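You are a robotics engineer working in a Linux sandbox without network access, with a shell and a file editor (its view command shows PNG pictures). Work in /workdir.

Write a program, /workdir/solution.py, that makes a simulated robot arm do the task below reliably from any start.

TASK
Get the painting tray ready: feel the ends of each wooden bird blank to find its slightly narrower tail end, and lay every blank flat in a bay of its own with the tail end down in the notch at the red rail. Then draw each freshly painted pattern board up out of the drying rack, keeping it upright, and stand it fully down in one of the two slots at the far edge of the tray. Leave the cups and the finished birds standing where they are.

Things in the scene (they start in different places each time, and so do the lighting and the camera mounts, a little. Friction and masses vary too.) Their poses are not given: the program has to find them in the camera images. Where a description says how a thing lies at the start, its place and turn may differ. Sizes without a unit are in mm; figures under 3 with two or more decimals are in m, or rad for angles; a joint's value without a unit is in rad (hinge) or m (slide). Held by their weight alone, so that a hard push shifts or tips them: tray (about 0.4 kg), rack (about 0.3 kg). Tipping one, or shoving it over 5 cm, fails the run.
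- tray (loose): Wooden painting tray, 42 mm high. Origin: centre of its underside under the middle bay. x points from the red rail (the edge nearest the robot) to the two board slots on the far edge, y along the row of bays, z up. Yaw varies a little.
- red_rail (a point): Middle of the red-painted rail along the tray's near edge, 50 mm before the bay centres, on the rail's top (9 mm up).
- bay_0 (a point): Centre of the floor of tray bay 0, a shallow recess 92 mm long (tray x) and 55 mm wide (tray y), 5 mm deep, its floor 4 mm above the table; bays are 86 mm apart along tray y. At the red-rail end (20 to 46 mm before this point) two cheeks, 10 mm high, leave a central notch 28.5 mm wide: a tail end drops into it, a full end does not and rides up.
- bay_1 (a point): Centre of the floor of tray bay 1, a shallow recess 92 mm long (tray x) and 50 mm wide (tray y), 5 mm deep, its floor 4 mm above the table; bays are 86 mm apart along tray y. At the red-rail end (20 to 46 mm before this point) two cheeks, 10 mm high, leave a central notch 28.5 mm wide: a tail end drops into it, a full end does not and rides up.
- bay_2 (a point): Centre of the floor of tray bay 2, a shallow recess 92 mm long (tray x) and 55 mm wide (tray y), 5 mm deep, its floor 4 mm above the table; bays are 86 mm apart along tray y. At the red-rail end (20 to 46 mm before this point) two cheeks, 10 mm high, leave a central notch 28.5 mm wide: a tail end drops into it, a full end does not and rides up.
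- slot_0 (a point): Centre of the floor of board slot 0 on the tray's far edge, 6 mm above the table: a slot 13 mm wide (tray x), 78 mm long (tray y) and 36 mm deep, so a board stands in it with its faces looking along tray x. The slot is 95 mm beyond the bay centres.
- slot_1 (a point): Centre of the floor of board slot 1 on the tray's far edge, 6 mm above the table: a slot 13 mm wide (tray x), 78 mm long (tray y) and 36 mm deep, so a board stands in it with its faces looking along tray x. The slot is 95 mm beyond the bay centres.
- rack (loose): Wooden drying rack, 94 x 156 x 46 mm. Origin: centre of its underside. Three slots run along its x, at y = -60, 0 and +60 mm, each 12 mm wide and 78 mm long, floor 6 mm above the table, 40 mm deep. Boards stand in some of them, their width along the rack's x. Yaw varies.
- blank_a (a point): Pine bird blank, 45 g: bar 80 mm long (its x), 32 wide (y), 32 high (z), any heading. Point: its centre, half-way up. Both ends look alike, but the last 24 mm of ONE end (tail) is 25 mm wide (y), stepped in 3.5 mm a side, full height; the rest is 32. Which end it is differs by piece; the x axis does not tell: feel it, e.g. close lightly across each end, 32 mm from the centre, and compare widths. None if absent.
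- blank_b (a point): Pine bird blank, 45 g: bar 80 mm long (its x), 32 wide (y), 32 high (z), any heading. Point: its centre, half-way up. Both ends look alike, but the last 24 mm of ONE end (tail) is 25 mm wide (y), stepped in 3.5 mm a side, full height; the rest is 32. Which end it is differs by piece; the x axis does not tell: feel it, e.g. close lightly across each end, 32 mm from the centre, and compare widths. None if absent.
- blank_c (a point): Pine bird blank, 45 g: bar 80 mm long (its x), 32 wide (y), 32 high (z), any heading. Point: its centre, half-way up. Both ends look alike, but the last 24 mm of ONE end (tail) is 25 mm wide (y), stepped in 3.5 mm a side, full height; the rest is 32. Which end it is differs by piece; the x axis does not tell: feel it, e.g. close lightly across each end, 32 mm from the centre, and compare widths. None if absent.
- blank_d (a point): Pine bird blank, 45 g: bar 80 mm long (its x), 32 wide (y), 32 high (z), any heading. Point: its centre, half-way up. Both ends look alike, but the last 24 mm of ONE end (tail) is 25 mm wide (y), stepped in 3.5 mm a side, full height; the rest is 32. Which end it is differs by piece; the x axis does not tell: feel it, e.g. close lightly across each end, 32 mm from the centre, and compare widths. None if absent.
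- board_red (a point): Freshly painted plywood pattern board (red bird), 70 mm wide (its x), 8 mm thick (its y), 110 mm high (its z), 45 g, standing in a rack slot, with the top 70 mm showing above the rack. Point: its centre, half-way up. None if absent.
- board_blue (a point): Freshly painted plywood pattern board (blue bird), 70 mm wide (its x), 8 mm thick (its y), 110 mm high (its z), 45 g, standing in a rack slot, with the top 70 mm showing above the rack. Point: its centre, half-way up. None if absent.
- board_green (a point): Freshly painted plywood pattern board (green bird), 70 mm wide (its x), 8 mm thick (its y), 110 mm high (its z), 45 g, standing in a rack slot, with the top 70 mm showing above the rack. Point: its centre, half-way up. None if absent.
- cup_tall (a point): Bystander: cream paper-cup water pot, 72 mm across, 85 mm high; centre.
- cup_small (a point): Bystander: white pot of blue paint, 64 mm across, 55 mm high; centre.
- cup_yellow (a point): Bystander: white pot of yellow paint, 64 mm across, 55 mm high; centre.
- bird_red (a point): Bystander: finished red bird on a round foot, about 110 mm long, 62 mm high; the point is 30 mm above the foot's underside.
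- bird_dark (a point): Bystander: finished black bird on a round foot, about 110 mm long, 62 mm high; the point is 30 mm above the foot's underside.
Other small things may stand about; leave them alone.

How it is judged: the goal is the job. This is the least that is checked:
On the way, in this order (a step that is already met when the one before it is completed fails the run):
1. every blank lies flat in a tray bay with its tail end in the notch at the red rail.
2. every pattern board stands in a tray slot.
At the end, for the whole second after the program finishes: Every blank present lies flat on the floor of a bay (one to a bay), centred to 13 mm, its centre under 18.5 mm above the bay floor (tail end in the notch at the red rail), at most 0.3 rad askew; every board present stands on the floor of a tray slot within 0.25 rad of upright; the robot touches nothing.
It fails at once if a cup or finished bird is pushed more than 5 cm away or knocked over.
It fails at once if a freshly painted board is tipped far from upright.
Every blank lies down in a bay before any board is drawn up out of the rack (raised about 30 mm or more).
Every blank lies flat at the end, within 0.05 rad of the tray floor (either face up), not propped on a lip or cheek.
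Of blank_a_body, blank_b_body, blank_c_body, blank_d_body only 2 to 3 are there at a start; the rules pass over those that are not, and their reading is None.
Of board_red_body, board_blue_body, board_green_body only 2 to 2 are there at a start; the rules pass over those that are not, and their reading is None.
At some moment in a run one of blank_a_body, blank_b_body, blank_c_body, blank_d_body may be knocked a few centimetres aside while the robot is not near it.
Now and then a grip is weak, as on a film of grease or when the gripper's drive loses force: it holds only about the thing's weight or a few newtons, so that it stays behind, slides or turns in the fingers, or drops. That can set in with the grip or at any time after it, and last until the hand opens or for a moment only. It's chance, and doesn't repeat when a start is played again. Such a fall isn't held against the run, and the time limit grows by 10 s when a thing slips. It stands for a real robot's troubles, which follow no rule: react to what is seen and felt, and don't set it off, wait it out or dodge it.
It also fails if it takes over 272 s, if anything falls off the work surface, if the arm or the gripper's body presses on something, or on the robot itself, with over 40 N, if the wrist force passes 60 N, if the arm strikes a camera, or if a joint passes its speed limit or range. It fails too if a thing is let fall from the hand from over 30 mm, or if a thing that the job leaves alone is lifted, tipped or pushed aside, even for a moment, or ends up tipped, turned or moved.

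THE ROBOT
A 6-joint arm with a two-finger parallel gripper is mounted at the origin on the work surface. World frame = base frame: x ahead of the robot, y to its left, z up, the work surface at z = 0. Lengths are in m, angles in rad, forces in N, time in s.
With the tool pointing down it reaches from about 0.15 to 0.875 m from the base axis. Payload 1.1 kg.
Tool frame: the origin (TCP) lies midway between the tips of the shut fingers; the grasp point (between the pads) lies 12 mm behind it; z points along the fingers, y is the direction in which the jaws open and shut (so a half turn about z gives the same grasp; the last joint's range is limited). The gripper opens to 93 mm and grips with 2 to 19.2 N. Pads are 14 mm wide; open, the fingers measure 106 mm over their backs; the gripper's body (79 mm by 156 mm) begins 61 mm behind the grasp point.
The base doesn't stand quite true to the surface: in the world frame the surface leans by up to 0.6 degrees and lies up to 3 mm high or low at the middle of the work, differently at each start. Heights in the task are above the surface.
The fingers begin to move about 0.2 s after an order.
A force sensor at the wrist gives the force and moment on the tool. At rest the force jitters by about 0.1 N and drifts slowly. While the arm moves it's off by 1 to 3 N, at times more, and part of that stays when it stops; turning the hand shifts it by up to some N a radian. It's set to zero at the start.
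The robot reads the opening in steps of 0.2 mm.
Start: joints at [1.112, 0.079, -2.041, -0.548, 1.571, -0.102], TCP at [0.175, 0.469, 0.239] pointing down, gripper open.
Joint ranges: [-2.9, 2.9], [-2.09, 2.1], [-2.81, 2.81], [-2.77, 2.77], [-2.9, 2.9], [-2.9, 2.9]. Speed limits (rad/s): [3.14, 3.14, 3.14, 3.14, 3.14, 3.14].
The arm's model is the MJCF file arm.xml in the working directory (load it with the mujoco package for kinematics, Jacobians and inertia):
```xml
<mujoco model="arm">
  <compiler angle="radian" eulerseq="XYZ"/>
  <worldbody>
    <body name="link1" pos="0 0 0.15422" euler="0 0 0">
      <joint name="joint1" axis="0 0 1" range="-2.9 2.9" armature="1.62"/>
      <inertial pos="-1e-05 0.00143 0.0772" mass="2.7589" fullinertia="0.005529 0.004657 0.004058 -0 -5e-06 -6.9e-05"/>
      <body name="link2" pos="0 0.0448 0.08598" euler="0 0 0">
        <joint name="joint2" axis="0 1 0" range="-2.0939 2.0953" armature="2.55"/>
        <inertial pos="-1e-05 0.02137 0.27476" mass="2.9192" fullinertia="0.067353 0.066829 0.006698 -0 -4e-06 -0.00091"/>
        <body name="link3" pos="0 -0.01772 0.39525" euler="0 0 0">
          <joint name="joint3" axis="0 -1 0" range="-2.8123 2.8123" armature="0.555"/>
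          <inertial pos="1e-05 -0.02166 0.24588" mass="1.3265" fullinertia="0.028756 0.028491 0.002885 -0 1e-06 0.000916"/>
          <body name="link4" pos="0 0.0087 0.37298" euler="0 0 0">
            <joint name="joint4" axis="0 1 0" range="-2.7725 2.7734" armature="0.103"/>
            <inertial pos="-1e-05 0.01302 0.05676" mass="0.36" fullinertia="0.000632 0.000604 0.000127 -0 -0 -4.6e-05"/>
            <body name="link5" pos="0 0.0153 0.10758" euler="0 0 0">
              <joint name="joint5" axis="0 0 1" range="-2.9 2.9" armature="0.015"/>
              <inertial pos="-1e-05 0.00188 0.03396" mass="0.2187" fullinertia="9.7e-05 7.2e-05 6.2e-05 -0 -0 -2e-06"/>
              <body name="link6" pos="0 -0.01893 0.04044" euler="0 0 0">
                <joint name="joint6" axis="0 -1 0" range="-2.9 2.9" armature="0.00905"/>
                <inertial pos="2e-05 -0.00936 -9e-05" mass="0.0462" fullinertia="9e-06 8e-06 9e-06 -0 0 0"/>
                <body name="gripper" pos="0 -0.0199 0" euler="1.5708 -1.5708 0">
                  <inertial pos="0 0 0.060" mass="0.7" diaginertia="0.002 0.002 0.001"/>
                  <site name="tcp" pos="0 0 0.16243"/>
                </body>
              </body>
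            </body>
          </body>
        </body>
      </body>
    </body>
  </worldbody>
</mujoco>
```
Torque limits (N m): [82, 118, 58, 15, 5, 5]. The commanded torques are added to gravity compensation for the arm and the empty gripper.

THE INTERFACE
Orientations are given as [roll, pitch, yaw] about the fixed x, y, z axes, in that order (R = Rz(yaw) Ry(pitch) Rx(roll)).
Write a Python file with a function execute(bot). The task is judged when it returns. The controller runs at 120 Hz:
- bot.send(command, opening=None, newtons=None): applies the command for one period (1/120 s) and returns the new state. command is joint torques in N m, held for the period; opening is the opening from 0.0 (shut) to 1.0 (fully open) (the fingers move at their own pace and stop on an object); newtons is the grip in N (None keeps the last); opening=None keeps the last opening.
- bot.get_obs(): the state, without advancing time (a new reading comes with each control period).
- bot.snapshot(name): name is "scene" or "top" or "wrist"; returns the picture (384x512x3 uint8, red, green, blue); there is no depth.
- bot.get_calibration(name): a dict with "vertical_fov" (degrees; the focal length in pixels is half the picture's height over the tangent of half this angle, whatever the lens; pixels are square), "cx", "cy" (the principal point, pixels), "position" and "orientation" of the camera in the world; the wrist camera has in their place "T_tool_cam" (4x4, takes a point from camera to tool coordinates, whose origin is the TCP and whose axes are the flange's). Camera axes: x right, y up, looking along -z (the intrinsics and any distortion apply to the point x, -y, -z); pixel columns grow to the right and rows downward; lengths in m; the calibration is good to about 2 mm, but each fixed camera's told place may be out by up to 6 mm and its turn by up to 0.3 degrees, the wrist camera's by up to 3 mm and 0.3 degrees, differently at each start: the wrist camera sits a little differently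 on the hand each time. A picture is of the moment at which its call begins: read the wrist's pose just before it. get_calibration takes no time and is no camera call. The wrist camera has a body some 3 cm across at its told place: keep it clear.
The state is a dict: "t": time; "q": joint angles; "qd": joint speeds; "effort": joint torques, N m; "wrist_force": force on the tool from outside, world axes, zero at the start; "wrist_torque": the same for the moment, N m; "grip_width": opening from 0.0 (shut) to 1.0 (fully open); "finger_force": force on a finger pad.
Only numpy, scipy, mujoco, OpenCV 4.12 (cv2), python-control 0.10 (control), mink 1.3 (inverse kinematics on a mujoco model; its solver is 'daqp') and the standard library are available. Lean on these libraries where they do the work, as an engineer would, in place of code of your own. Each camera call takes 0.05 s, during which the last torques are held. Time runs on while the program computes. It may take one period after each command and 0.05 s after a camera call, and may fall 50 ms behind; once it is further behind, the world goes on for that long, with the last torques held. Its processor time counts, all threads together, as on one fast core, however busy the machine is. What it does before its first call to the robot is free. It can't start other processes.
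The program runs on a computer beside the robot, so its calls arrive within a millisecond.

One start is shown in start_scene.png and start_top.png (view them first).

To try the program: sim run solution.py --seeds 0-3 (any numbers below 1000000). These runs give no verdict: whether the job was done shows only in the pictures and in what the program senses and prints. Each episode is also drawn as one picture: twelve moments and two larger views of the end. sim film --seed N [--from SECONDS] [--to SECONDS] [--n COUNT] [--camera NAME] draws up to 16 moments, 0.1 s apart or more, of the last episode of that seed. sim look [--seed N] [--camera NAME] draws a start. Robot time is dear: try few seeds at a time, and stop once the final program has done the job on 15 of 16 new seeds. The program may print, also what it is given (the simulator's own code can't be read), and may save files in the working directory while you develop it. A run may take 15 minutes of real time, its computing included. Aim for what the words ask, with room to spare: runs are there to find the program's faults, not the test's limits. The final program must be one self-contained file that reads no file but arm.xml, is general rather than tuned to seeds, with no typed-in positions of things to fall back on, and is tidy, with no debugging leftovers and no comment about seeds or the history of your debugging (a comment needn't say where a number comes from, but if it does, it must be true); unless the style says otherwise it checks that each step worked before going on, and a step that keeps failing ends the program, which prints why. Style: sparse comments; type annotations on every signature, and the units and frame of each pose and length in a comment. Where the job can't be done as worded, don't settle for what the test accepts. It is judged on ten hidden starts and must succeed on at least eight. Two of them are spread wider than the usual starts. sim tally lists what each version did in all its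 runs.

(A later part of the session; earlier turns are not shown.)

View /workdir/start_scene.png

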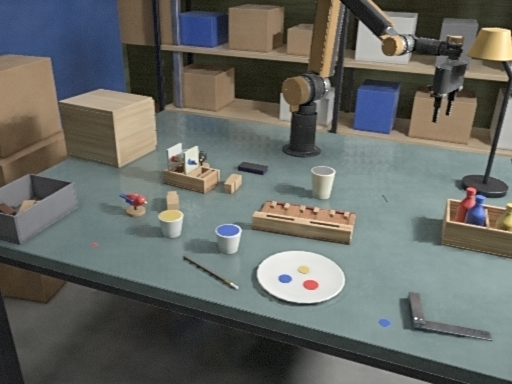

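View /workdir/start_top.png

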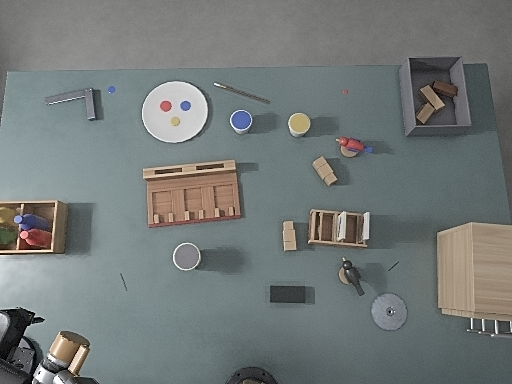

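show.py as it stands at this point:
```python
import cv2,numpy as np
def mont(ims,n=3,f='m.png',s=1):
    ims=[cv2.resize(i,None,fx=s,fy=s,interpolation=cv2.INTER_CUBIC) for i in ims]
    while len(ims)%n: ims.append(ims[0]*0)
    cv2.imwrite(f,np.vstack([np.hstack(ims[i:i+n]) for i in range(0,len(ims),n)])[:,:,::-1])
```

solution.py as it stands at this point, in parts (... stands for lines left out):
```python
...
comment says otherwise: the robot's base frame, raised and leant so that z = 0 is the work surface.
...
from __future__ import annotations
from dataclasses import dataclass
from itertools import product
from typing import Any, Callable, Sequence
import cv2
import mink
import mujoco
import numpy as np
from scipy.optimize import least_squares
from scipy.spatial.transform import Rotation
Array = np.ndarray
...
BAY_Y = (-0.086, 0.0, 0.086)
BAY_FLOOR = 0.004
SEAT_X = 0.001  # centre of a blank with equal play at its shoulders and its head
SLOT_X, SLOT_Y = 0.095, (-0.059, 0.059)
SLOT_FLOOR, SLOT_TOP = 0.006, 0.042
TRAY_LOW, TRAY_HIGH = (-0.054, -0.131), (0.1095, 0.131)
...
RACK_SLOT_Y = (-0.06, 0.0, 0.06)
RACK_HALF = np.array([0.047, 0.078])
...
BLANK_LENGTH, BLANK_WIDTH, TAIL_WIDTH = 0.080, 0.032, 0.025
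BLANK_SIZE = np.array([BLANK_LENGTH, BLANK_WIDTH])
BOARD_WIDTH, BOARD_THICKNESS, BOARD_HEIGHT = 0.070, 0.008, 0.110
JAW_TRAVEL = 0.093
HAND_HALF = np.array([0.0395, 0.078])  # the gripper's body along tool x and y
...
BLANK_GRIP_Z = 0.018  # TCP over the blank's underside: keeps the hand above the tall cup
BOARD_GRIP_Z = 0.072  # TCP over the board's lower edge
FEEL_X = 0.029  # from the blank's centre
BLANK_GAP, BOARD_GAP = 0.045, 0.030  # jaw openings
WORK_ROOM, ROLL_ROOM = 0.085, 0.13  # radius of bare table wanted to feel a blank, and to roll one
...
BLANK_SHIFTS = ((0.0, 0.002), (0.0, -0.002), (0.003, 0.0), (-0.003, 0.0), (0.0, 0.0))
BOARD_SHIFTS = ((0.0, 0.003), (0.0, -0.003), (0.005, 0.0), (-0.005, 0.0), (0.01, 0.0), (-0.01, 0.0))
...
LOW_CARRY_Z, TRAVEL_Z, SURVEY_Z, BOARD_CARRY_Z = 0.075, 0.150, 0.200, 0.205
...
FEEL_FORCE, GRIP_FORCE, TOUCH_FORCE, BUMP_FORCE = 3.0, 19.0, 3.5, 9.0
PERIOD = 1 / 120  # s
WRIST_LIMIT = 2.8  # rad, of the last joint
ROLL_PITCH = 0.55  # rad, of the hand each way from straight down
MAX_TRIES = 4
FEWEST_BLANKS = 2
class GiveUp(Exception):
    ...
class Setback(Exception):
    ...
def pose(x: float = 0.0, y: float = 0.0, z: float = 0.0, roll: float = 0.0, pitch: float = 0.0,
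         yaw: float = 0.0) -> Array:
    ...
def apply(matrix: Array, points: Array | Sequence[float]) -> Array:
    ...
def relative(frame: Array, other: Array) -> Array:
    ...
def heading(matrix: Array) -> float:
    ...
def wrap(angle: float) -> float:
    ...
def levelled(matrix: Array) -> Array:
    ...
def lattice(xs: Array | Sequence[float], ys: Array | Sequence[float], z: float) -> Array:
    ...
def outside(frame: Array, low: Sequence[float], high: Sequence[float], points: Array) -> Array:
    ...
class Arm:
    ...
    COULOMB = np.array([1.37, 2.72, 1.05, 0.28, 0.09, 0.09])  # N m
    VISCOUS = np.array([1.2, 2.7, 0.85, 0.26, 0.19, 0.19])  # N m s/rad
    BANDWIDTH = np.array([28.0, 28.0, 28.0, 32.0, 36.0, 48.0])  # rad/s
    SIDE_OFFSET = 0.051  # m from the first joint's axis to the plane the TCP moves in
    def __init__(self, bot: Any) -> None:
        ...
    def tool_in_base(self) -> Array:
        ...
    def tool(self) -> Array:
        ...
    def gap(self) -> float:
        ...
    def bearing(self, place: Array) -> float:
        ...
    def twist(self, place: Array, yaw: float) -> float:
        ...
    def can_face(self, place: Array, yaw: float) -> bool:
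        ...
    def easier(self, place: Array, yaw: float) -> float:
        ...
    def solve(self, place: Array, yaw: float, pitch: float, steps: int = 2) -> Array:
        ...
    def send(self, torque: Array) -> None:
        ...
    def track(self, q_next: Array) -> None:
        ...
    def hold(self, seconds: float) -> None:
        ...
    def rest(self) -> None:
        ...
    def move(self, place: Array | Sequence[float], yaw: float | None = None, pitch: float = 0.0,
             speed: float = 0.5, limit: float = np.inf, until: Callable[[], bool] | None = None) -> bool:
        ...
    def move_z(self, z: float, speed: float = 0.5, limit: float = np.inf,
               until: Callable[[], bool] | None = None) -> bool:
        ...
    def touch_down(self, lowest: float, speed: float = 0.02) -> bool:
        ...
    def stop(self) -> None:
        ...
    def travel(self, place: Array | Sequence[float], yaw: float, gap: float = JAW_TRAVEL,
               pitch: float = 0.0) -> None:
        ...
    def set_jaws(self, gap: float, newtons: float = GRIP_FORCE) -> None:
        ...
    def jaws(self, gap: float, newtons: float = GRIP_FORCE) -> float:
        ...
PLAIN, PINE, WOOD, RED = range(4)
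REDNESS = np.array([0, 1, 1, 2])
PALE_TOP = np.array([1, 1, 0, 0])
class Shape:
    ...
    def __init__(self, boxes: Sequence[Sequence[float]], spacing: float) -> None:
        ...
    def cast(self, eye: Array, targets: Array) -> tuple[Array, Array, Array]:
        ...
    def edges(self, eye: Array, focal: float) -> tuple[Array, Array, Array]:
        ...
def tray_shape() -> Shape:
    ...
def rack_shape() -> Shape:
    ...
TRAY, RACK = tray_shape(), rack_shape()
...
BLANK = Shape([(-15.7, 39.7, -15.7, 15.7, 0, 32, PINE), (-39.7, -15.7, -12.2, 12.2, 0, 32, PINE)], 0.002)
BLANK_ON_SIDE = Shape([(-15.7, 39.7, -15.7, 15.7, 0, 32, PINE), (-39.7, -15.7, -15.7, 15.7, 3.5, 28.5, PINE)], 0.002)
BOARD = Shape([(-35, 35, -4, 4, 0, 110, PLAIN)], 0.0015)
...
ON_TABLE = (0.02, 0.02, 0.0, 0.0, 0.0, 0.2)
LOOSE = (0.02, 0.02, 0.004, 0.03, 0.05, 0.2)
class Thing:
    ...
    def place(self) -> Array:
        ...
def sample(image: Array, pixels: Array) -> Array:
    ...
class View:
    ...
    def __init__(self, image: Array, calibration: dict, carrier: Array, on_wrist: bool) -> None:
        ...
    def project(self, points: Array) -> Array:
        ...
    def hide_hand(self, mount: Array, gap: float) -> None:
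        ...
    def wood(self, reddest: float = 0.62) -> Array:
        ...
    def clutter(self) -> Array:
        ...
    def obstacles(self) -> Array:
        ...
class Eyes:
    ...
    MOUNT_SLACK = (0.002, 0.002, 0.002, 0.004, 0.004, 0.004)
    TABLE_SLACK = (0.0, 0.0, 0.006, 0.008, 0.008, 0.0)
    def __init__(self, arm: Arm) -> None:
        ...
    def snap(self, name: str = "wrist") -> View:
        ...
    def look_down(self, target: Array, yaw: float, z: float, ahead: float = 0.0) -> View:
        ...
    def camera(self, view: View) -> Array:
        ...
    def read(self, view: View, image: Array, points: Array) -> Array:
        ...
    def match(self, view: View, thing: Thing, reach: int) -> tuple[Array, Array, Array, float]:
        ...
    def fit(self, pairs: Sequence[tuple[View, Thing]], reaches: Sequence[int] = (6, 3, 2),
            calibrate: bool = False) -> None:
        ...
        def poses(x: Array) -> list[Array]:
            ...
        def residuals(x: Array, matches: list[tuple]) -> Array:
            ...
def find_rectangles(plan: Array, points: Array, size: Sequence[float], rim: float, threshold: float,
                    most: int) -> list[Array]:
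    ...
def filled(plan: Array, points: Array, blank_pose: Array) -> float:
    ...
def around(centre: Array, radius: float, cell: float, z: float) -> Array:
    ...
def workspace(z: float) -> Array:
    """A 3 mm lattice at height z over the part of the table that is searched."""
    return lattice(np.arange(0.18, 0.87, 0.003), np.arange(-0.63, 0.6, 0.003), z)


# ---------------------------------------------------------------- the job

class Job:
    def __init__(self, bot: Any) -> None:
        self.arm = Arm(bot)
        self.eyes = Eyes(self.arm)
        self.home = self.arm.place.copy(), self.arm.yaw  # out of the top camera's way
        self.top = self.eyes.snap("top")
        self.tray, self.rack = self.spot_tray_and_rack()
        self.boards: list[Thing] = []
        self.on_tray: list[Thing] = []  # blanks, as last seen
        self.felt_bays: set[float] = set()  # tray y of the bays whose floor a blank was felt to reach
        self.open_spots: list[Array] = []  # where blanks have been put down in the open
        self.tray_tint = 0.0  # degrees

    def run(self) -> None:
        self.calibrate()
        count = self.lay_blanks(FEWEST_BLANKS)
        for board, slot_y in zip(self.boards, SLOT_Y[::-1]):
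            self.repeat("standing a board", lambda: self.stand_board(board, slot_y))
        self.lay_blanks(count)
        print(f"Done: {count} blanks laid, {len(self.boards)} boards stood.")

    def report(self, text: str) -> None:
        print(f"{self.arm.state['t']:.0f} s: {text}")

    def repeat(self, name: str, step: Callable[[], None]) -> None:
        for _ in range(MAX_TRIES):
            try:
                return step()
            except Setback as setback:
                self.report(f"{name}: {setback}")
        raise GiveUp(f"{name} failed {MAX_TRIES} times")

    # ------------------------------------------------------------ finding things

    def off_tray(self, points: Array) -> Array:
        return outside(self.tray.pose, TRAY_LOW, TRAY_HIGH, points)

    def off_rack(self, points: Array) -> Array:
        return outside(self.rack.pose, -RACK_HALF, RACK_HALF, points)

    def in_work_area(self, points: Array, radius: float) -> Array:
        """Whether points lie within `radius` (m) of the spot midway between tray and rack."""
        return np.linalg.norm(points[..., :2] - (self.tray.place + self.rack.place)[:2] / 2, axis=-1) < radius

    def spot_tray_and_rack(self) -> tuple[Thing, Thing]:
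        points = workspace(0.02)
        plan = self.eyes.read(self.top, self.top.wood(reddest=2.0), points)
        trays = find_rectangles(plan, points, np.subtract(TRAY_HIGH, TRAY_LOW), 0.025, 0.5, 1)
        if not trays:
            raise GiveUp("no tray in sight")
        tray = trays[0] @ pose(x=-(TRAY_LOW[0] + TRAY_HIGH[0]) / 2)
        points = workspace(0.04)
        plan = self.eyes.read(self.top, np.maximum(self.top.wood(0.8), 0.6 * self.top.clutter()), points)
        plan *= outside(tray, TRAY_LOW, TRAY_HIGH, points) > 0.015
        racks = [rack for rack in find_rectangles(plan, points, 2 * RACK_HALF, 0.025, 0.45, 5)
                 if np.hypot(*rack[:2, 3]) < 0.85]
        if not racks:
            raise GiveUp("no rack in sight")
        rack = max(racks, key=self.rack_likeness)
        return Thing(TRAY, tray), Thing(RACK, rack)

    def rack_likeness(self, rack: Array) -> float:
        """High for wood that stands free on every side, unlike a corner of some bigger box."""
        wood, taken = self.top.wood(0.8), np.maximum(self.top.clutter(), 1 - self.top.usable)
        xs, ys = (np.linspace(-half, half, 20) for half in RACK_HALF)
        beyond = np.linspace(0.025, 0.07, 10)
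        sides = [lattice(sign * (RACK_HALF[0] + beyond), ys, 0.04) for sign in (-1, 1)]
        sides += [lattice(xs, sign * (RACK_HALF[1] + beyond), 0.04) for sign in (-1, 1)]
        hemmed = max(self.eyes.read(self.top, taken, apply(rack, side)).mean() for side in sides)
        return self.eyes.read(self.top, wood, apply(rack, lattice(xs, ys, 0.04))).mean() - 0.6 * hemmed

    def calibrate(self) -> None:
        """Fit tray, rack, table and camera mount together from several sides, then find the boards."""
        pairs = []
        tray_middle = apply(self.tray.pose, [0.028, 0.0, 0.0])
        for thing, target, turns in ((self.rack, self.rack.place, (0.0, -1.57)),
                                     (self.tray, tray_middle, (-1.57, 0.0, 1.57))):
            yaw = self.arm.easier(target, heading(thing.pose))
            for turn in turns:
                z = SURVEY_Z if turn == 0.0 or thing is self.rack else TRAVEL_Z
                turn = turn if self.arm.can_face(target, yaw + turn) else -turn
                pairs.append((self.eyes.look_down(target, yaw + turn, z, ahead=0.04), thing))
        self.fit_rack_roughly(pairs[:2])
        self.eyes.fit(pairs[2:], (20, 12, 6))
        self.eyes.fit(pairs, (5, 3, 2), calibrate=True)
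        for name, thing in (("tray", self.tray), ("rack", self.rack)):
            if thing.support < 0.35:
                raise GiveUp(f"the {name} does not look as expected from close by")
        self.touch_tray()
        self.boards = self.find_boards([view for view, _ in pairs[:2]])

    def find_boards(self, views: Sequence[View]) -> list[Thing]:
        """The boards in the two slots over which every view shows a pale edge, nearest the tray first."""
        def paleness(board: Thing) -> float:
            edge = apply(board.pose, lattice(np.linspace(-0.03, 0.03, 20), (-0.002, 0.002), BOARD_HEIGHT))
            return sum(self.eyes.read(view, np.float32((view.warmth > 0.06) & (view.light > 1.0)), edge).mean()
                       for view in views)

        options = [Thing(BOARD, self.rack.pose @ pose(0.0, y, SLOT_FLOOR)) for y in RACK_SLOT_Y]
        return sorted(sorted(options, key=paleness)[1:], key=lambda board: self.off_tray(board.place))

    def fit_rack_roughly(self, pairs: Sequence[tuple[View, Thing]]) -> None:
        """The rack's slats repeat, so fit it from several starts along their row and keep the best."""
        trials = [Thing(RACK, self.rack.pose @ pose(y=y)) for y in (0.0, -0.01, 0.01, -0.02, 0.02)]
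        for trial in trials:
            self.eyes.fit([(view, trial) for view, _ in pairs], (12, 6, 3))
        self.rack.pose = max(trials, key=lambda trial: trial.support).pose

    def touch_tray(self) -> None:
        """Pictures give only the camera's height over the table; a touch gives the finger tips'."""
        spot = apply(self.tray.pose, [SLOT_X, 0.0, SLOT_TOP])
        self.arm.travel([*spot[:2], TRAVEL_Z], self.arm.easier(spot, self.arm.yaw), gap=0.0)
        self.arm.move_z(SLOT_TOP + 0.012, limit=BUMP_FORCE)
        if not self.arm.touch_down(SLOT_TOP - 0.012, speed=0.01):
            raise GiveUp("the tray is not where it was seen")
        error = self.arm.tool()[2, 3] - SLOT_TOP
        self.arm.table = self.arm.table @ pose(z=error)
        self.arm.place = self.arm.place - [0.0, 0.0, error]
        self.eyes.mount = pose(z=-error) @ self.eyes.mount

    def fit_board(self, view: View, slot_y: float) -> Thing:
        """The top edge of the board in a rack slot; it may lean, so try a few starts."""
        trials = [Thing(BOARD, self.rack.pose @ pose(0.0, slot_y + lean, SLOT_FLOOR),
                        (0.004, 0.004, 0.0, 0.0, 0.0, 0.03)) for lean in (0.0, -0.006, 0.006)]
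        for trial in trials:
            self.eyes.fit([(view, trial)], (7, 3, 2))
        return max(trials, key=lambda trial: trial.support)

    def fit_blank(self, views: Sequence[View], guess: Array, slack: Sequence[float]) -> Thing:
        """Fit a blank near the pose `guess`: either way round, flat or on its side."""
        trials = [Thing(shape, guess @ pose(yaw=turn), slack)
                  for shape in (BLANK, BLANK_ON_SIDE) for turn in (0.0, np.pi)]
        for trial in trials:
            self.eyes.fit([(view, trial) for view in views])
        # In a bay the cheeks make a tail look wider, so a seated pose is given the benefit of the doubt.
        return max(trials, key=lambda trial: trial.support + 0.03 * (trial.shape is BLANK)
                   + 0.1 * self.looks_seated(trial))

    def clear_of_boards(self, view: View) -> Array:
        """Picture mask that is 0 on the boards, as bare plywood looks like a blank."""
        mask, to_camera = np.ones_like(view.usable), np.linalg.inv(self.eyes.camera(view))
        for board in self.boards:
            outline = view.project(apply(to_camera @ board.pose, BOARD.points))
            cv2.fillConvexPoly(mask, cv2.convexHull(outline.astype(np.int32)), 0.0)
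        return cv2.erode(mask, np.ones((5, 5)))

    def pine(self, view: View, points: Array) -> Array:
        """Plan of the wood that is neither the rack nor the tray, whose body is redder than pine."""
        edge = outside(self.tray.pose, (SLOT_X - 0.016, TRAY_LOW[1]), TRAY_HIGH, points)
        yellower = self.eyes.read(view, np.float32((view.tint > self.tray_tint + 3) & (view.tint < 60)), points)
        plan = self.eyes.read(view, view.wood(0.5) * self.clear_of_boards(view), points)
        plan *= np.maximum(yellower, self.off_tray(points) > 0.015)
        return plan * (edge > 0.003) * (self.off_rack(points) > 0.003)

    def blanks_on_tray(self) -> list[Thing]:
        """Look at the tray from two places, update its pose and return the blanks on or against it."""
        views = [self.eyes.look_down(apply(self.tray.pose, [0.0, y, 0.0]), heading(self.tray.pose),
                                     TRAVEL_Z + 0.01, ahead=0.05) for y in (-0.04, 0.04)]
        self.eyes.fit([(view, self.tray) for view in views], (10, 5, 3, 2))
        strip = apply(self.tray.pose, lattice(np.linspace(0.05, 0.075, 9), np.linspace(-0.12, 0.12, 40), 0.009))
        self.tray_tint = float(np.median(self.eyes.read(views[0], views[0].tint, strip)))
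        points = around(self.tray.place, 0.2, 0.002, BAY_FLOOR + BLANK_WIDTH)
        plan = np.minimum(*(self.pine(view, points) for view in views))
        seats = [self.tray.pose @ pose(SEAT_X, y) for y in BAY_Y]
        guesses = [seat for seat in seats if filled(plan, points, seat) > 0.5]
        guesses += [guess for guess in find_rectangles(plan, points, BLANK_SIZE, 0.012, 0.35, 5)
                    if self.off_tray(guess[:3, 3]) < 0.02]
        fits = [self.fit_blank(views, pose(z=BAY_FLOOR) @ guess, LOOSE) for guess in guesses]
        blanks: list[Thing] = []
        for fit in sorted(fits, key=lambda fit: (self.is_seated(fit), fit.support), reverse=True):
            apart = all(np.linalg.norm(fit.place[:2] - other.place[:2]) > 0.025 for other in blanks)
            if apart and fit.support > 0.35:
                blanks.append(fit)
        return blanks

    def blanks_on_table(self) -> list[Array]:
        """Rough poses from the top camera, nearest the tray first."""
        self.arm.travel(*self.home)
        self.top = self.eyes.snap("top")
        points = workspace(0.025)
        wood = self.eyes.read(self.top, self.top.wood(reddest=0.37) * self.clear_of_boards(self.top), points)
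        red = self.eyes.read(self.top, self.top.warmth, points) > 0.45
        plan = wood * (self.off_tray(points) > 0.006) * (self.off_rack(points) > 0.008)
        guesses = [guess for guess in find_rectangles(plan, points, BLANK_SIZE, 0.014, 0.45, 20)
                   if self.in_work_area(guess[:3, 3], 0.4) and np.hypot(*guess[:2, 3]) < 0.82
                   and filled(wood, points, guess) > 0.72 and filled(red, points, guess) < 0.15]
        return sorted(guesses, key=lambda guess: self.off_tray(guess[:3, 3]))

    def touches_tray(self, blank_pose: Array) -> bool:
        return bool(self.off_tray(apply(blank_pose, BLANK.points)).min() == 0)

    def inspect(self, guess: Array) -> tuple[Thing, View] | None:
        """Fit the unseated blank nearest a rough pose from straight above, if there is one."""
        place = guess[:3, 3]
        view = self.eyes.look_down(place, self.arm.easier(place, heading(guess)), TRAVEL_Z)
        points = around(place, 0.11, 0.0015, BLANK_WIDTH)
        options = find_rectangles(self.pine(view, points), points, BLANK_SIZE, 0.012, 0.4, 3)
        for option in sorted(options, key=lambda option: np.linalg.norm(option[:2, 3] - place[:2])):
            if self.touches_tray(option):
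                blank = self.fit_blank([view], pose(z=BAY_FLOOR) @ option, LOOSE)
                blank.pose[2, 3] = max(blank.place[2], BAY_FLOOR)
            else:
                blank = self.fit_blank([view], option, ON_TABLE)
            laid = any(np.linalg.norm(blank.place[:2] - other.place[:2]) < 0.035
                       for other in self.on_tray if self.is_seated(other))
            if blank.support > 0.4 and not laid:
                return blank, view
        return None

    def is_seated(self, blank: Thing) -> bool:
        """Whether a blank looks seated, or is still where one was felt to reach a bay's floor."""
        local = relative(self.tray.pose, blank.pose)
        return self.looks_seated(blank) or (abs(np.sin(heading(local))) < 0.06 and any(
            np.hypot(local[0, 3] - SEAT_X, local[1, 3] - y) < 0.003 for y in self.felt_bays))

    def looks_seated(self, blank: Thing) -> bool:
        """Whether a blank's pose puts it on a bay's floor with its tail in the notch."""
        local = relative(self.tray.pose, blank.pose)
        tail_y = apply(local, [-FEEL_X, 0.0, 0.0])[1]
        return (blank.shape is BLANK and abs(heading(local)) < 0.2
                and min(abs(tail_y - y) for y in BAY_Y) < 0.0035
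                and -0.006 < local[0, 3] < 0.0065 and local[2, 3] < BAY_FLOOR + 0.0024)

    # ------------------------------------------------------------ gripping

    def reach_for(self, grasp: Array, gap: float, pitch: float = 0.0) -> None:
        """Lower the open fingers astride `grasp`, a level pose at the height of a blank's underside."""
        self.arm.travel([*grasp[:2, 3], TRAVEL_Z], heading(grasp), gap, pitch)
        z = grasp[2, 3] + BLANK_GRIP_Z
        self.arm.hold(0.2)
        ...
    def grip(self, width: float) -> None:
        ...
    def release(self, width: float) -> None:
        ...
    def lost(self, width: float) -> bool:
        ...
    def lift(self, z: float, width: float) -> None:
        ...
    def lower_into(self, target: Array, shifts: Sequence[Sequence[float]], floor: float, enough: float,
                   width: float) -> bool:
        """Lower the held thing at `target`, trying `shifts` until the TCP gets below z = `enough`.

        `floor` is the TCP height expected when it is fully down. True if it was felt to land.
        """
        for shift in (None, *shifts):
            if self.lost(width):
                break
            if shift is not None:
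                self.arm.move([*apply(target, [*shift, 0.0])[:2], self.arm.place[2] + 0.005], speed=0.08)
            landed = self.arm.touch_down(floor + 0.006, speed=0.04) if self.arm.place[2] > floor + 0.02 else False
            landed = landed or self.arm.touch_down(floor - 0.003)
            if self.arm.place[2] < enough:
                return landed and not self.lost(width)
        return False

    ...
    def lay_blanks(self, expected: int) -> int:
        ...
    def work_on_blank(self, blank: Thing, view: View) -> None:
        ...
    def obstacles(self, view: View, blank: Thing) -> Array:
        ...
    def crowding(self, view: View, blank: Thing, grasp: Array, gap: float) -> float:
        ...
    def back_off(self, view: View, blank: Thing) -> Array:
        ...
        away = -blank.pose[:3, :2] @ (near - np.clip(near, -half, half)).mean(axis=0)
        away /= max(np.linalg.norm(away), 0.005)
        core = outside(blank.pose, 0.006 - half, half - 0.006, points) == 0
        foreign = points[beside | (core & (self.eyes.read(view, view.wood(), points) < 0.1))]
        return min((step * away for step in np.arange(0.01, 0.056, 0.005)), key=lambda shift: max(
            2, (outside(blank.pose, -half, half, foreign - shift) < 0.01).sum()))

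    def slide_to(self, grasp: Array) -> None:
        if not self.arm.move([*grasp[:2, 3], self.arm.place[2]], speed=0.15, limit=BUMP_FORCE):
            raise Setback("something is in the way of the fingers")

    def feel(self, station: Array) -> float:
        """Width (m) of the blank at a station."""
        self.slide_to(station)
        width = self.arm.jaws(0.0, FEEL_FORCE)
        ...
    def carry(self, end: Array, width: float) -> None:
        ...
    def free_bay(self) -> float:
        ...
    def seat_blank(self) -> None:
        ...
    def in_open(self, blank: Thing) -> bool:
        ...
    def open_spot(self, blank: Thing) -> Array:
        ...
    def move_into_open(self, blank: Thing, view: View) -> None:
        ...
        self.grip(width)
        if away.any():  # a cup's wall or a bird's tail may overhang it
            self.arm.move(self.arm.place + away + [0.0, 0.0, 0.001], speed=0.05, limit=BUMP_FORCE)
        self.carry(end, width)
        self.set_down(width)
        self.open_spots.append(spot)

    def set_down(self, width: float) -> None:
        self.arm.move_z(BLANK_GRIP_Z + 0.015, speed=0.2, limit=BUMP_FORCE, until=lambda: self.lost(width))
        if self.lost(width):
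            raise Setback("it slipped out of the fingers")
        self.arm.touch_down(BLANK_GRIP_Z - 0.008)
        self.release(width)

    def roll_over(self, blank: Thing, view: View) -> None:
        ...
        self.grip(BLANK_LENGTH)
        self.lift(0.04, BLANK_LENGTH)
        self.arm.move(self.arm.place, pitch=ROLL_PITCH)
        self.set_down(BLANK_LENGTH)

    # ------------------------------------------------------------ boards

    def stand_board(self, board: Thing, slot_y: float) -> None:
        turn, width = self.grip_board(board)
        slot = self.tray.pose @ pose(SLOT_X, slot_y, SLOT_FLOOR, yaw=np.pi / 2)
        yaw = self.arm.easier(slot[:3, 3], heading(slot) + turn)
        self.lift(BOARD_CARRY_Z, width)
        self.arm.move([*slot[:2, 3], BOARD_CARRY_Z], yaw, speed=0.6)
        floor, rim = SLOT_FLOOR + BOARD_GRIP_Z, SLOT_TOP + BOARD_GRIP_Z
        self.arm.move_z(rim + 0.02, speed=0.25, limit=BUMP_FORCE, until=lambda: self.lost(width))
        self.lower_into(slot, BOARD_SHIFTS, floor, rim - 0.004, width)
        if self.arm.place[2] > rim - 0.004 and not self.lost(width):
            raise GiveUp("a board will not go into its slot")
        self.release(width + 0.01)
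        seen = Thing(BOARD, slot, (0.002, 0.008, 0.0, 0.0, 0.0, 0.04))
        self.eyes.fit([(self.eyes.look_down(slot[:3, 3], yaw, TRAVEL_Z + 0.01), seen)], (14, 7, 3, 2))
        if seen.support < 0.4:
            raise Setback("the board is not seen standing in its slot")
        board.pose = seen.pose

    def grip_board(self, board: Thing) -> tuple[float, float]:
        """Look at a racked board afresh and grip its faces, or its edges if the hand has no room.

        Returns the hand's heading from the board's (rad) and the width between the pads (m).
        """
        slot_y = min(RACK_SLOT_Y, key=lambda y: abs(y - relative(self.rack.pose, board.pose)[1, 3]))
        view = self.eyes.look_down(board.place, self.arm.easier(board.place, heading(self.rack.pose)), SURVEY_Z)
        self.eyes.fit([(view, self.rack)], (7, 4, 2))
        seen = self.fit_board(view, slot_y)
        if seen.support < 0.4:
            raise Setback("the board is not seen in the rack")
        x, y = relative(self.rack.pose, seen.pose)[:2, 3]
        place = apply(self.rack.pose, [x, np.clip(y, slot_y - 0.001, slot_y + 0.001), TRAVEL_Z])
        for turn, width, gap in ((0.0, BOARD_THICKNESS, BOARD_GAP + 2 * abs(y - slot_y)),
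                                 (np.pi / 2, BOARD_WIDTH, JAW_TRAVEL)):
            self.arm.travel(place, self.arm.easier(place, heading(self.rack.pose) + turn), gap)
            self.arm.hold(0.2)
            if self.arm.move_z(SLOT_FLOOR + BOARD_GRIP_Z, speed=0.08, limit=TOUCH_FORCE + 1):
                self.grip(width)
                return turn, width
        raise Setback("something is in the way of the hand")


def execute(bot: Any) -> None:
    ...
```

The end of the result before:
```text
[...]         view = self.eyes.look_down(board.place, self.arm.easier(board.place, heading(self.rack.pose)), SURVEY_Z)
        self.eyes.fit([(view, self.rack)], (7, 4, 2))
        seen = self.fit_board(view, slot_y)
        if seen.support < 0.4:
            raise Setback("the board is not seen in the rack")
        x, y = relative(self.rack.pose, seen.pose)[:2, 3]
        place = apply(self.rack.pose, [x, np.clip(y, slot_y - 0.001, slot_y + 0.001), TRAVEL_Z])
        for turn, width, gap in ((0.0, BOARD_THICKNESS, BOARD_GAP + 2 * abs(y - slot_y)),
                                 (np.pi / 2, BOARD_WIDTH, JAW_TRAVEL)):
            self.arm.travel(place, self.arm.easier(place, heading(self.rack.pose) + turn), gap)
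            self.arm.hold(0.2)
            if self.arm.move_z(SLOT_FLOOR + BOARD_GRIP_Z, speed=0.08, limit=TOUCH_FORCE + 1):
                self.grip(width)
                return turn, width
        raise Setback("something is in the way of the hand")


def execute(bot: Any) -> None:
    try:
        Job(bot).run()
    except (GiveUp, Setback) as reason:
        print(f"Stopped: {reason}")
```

```bash
cd /workdir; python - <<'E'
s=open('solution.py').read()
def rep(a,b):
    global s
    assert a in s,a
    s=s.replace(a,b)
rep("        self.lower_into(slot, BOARD_SHIFTS","        landed = self.lower_into(slot, BOARD_SHIFTS")
rep("""        if seen.support < 0.4:
            raise Setback("the board is not seen standing""","""        if seen.support < (0.2 if landed else 0.4):
            raise Setback("the board is not seen standing""")
rep("""            landed = self.arm.touch_down(floor + 0.006, speed=0.04) if self.arm.place[2] > floor + 0.02 else False
""","""            landed = self.arm.place[2] > floor + 0.02 and self.arm.touch_down(floor + 0.006, speed=0.04)
""")
rep("""    def stand_board(self, board: Thing, slot_y: float) -> None:
""",'''    def stand_board(self, board: Thing, slot_y: float) -> None:
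        """Take a board from the rack to the slot at tray y = `slot_y` (m)."""
''')
rep("""    def set_down(self, width: float) -> None:
""",'''    def set_down(self, width: float) -> None:
        """Lower the held blank, `width` (m) between the pads, to the table and let go."""
''')
rep("""    def slide_to(self, grasp: Array) -> None:
""",'''    def slide_to(self, grasp: Array) -> None:
        """Move the open fingers along a blank to the pose `grasp`, keeping their height."""
''')
rep("""    def off_tray(self, points: Array) -> Array:
""",'''    def off_tray(self, points: Array) -> Array:
        """Plan distance (m) from the tray's outline."""
''')
rep("""    def off_rack(self, points: Array) -> Array:
""",'''    def off_rack(self, points: Array) -> Array:
        """Plan distance (m) from the rack's outline."""
''')
rep("# ------------------------------------------------------------ gripping","# ------------------------------------------------------------ gripping\n    # `width` is the held thing's size between the pads and `gap` a jaw opening, both in m.")
open('solution.py','w').write(s)
E
md5sum solution.py; sim run solution.py --seeds 100-105; sim tally | tail -1
cat > ends.py <<'E'
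import sys,glob,os;from show import *
ims=[]
for s in sys.argv[1:]:
    f=max(glob.glob(f'pics/film_*_{s}.png'),key=os.path.getmtime);a=cv2.imread(f)[675+60:675+330,600+70:600+520,::-1].copy();cv2.putText(a,s,(5,260),0,.7,(255,255,0),2);ims.append(a)
mont(ims,3,s=1.5)
E
python ends.py 100 101 102 103 104 105
```

View /workdir/m.png

```text
249cc6221ead8e498fbcf34a683e9a38  solution.py
seed 100: ran (102.87 s, 3.66 s of it while the program computed)
  peaks (forces smoothed over 0.04 s; joint_speed as a share of its limit): {'wrist_N': 4.34, 'joint_speed': 0.7}
  printed:
    27 s: a blank's ends feel 25.1 and 31.9 mm wide
    40 s: moving a blank into the open
    62 s: a blank's ends feel 24.8 and 31.9 mm wide
    Done: 2 blanks laid, 2 boards stood.
seed 101: ran (110.69 s, 3.49 s of it while the program computed)
  peaks (forces smoothed over 0.04 s; joint_speed as a share of its limit): {'wrist_N': 4.17, 'joint_speed': 0.71}
  printed:
    22 s: moving a blank into the open
    46 s: a blank's ends feel 24.8 and 31.9 mm wide
    67 s: a blank's ends feel 24.8 and 31.9 mm wide
    Done: 2 blanks laid, 2 boards stood.
seed 102: ran (136.39 s, 5.2 s of it while the program computed)
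  peaks (forces smoothed over 0.04 s; joint_speed as a share of its limit): {'wrist_N': 4.5, 'joint_speed': 0.7}
  printed:
    21 s: moving a blank into the open
    44 s: a blank's ends feel 24.8 and 31.9 mm wide
    56 s: moving a blank into the open
    76 s: a blank's ends feel 24.8 and 31.9 mm wide
    93 s: a blank's ends feel 24.8 and 31.9 mm wide
    Done: 3 blanks laid, 2 boards stood.
seed 103: ran (111.82 s, 3.74 s of it while the program computed)
  peaks (forces smoothed over 0.04 s; joint_speed as a share of its limit): {'wrist_N': 4.15, 'joint_speed': 0.71}
  printed:
    30 s: a blank's ends feel 25.1 and 31.9 mm wide
    44 s: moving a blank into the open
    64 s: a blank's ends feel 24.8 and 31.9 mm wide
    94 s: standing a board: the grip gave way while lifting
    Done: 2 blanks laid, 2 boards stood.
seed 104: ran (118.92 s, 4.53 s of it while the program computed)
  peaks (forces smoothed over 0.04 s; joint_speed as a share of its limit): {'wrist_N': 4.5, 'joint_speed': 0.7}
  printed:
    22 s: moving a blank into the open
    41 s: a blank's ends feel 24.8 and 31.9 mm wide
    59 s: a blank's ends feel 24.8 and 31.9 mm wide
    77 s: a blank's ends feel 24.8 and 31.9 mm wide
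    Done: 3 blanks laid, 2 boards stood.
seed 105: ran (89.32 s, 3.15 s of it while the program computed)
  peaks (forces smoothed over 0.04 s; joint_speed as a share of its limit): {'wrist_N': 4.42, 'joint_speed': 0.7}
  printed:
    27 s: a blank's ends feel 25.1 and 31.9 mm wide
    47 s: a blank's ends feel 25.1 and 31.9 mm wide
    Done: 2 blanks laid, 2 boards stood.
seed 100 drawn, picture: /workdir/pics/film_21_100.png
seed 101 drawn, picture: /workdir/pics/film_21_101.png
seed 102 drawn, picture: /workdir/pics/film_21_102.png
seed 103 drawn, picture: /workdir/pics/film_21_103.png
seed 104 drawn, picture: /workdir/pics/film_21_104.png
seed 105 drawn, picture: /workdir/pics/film_21_105.png
6 run
version 8, solution.py as it stands: 6 runs, on seeds 100-105; peak wrist force 4 N, highest fall 1 mm, largest shift of a thing to be left alone 0 mm
```

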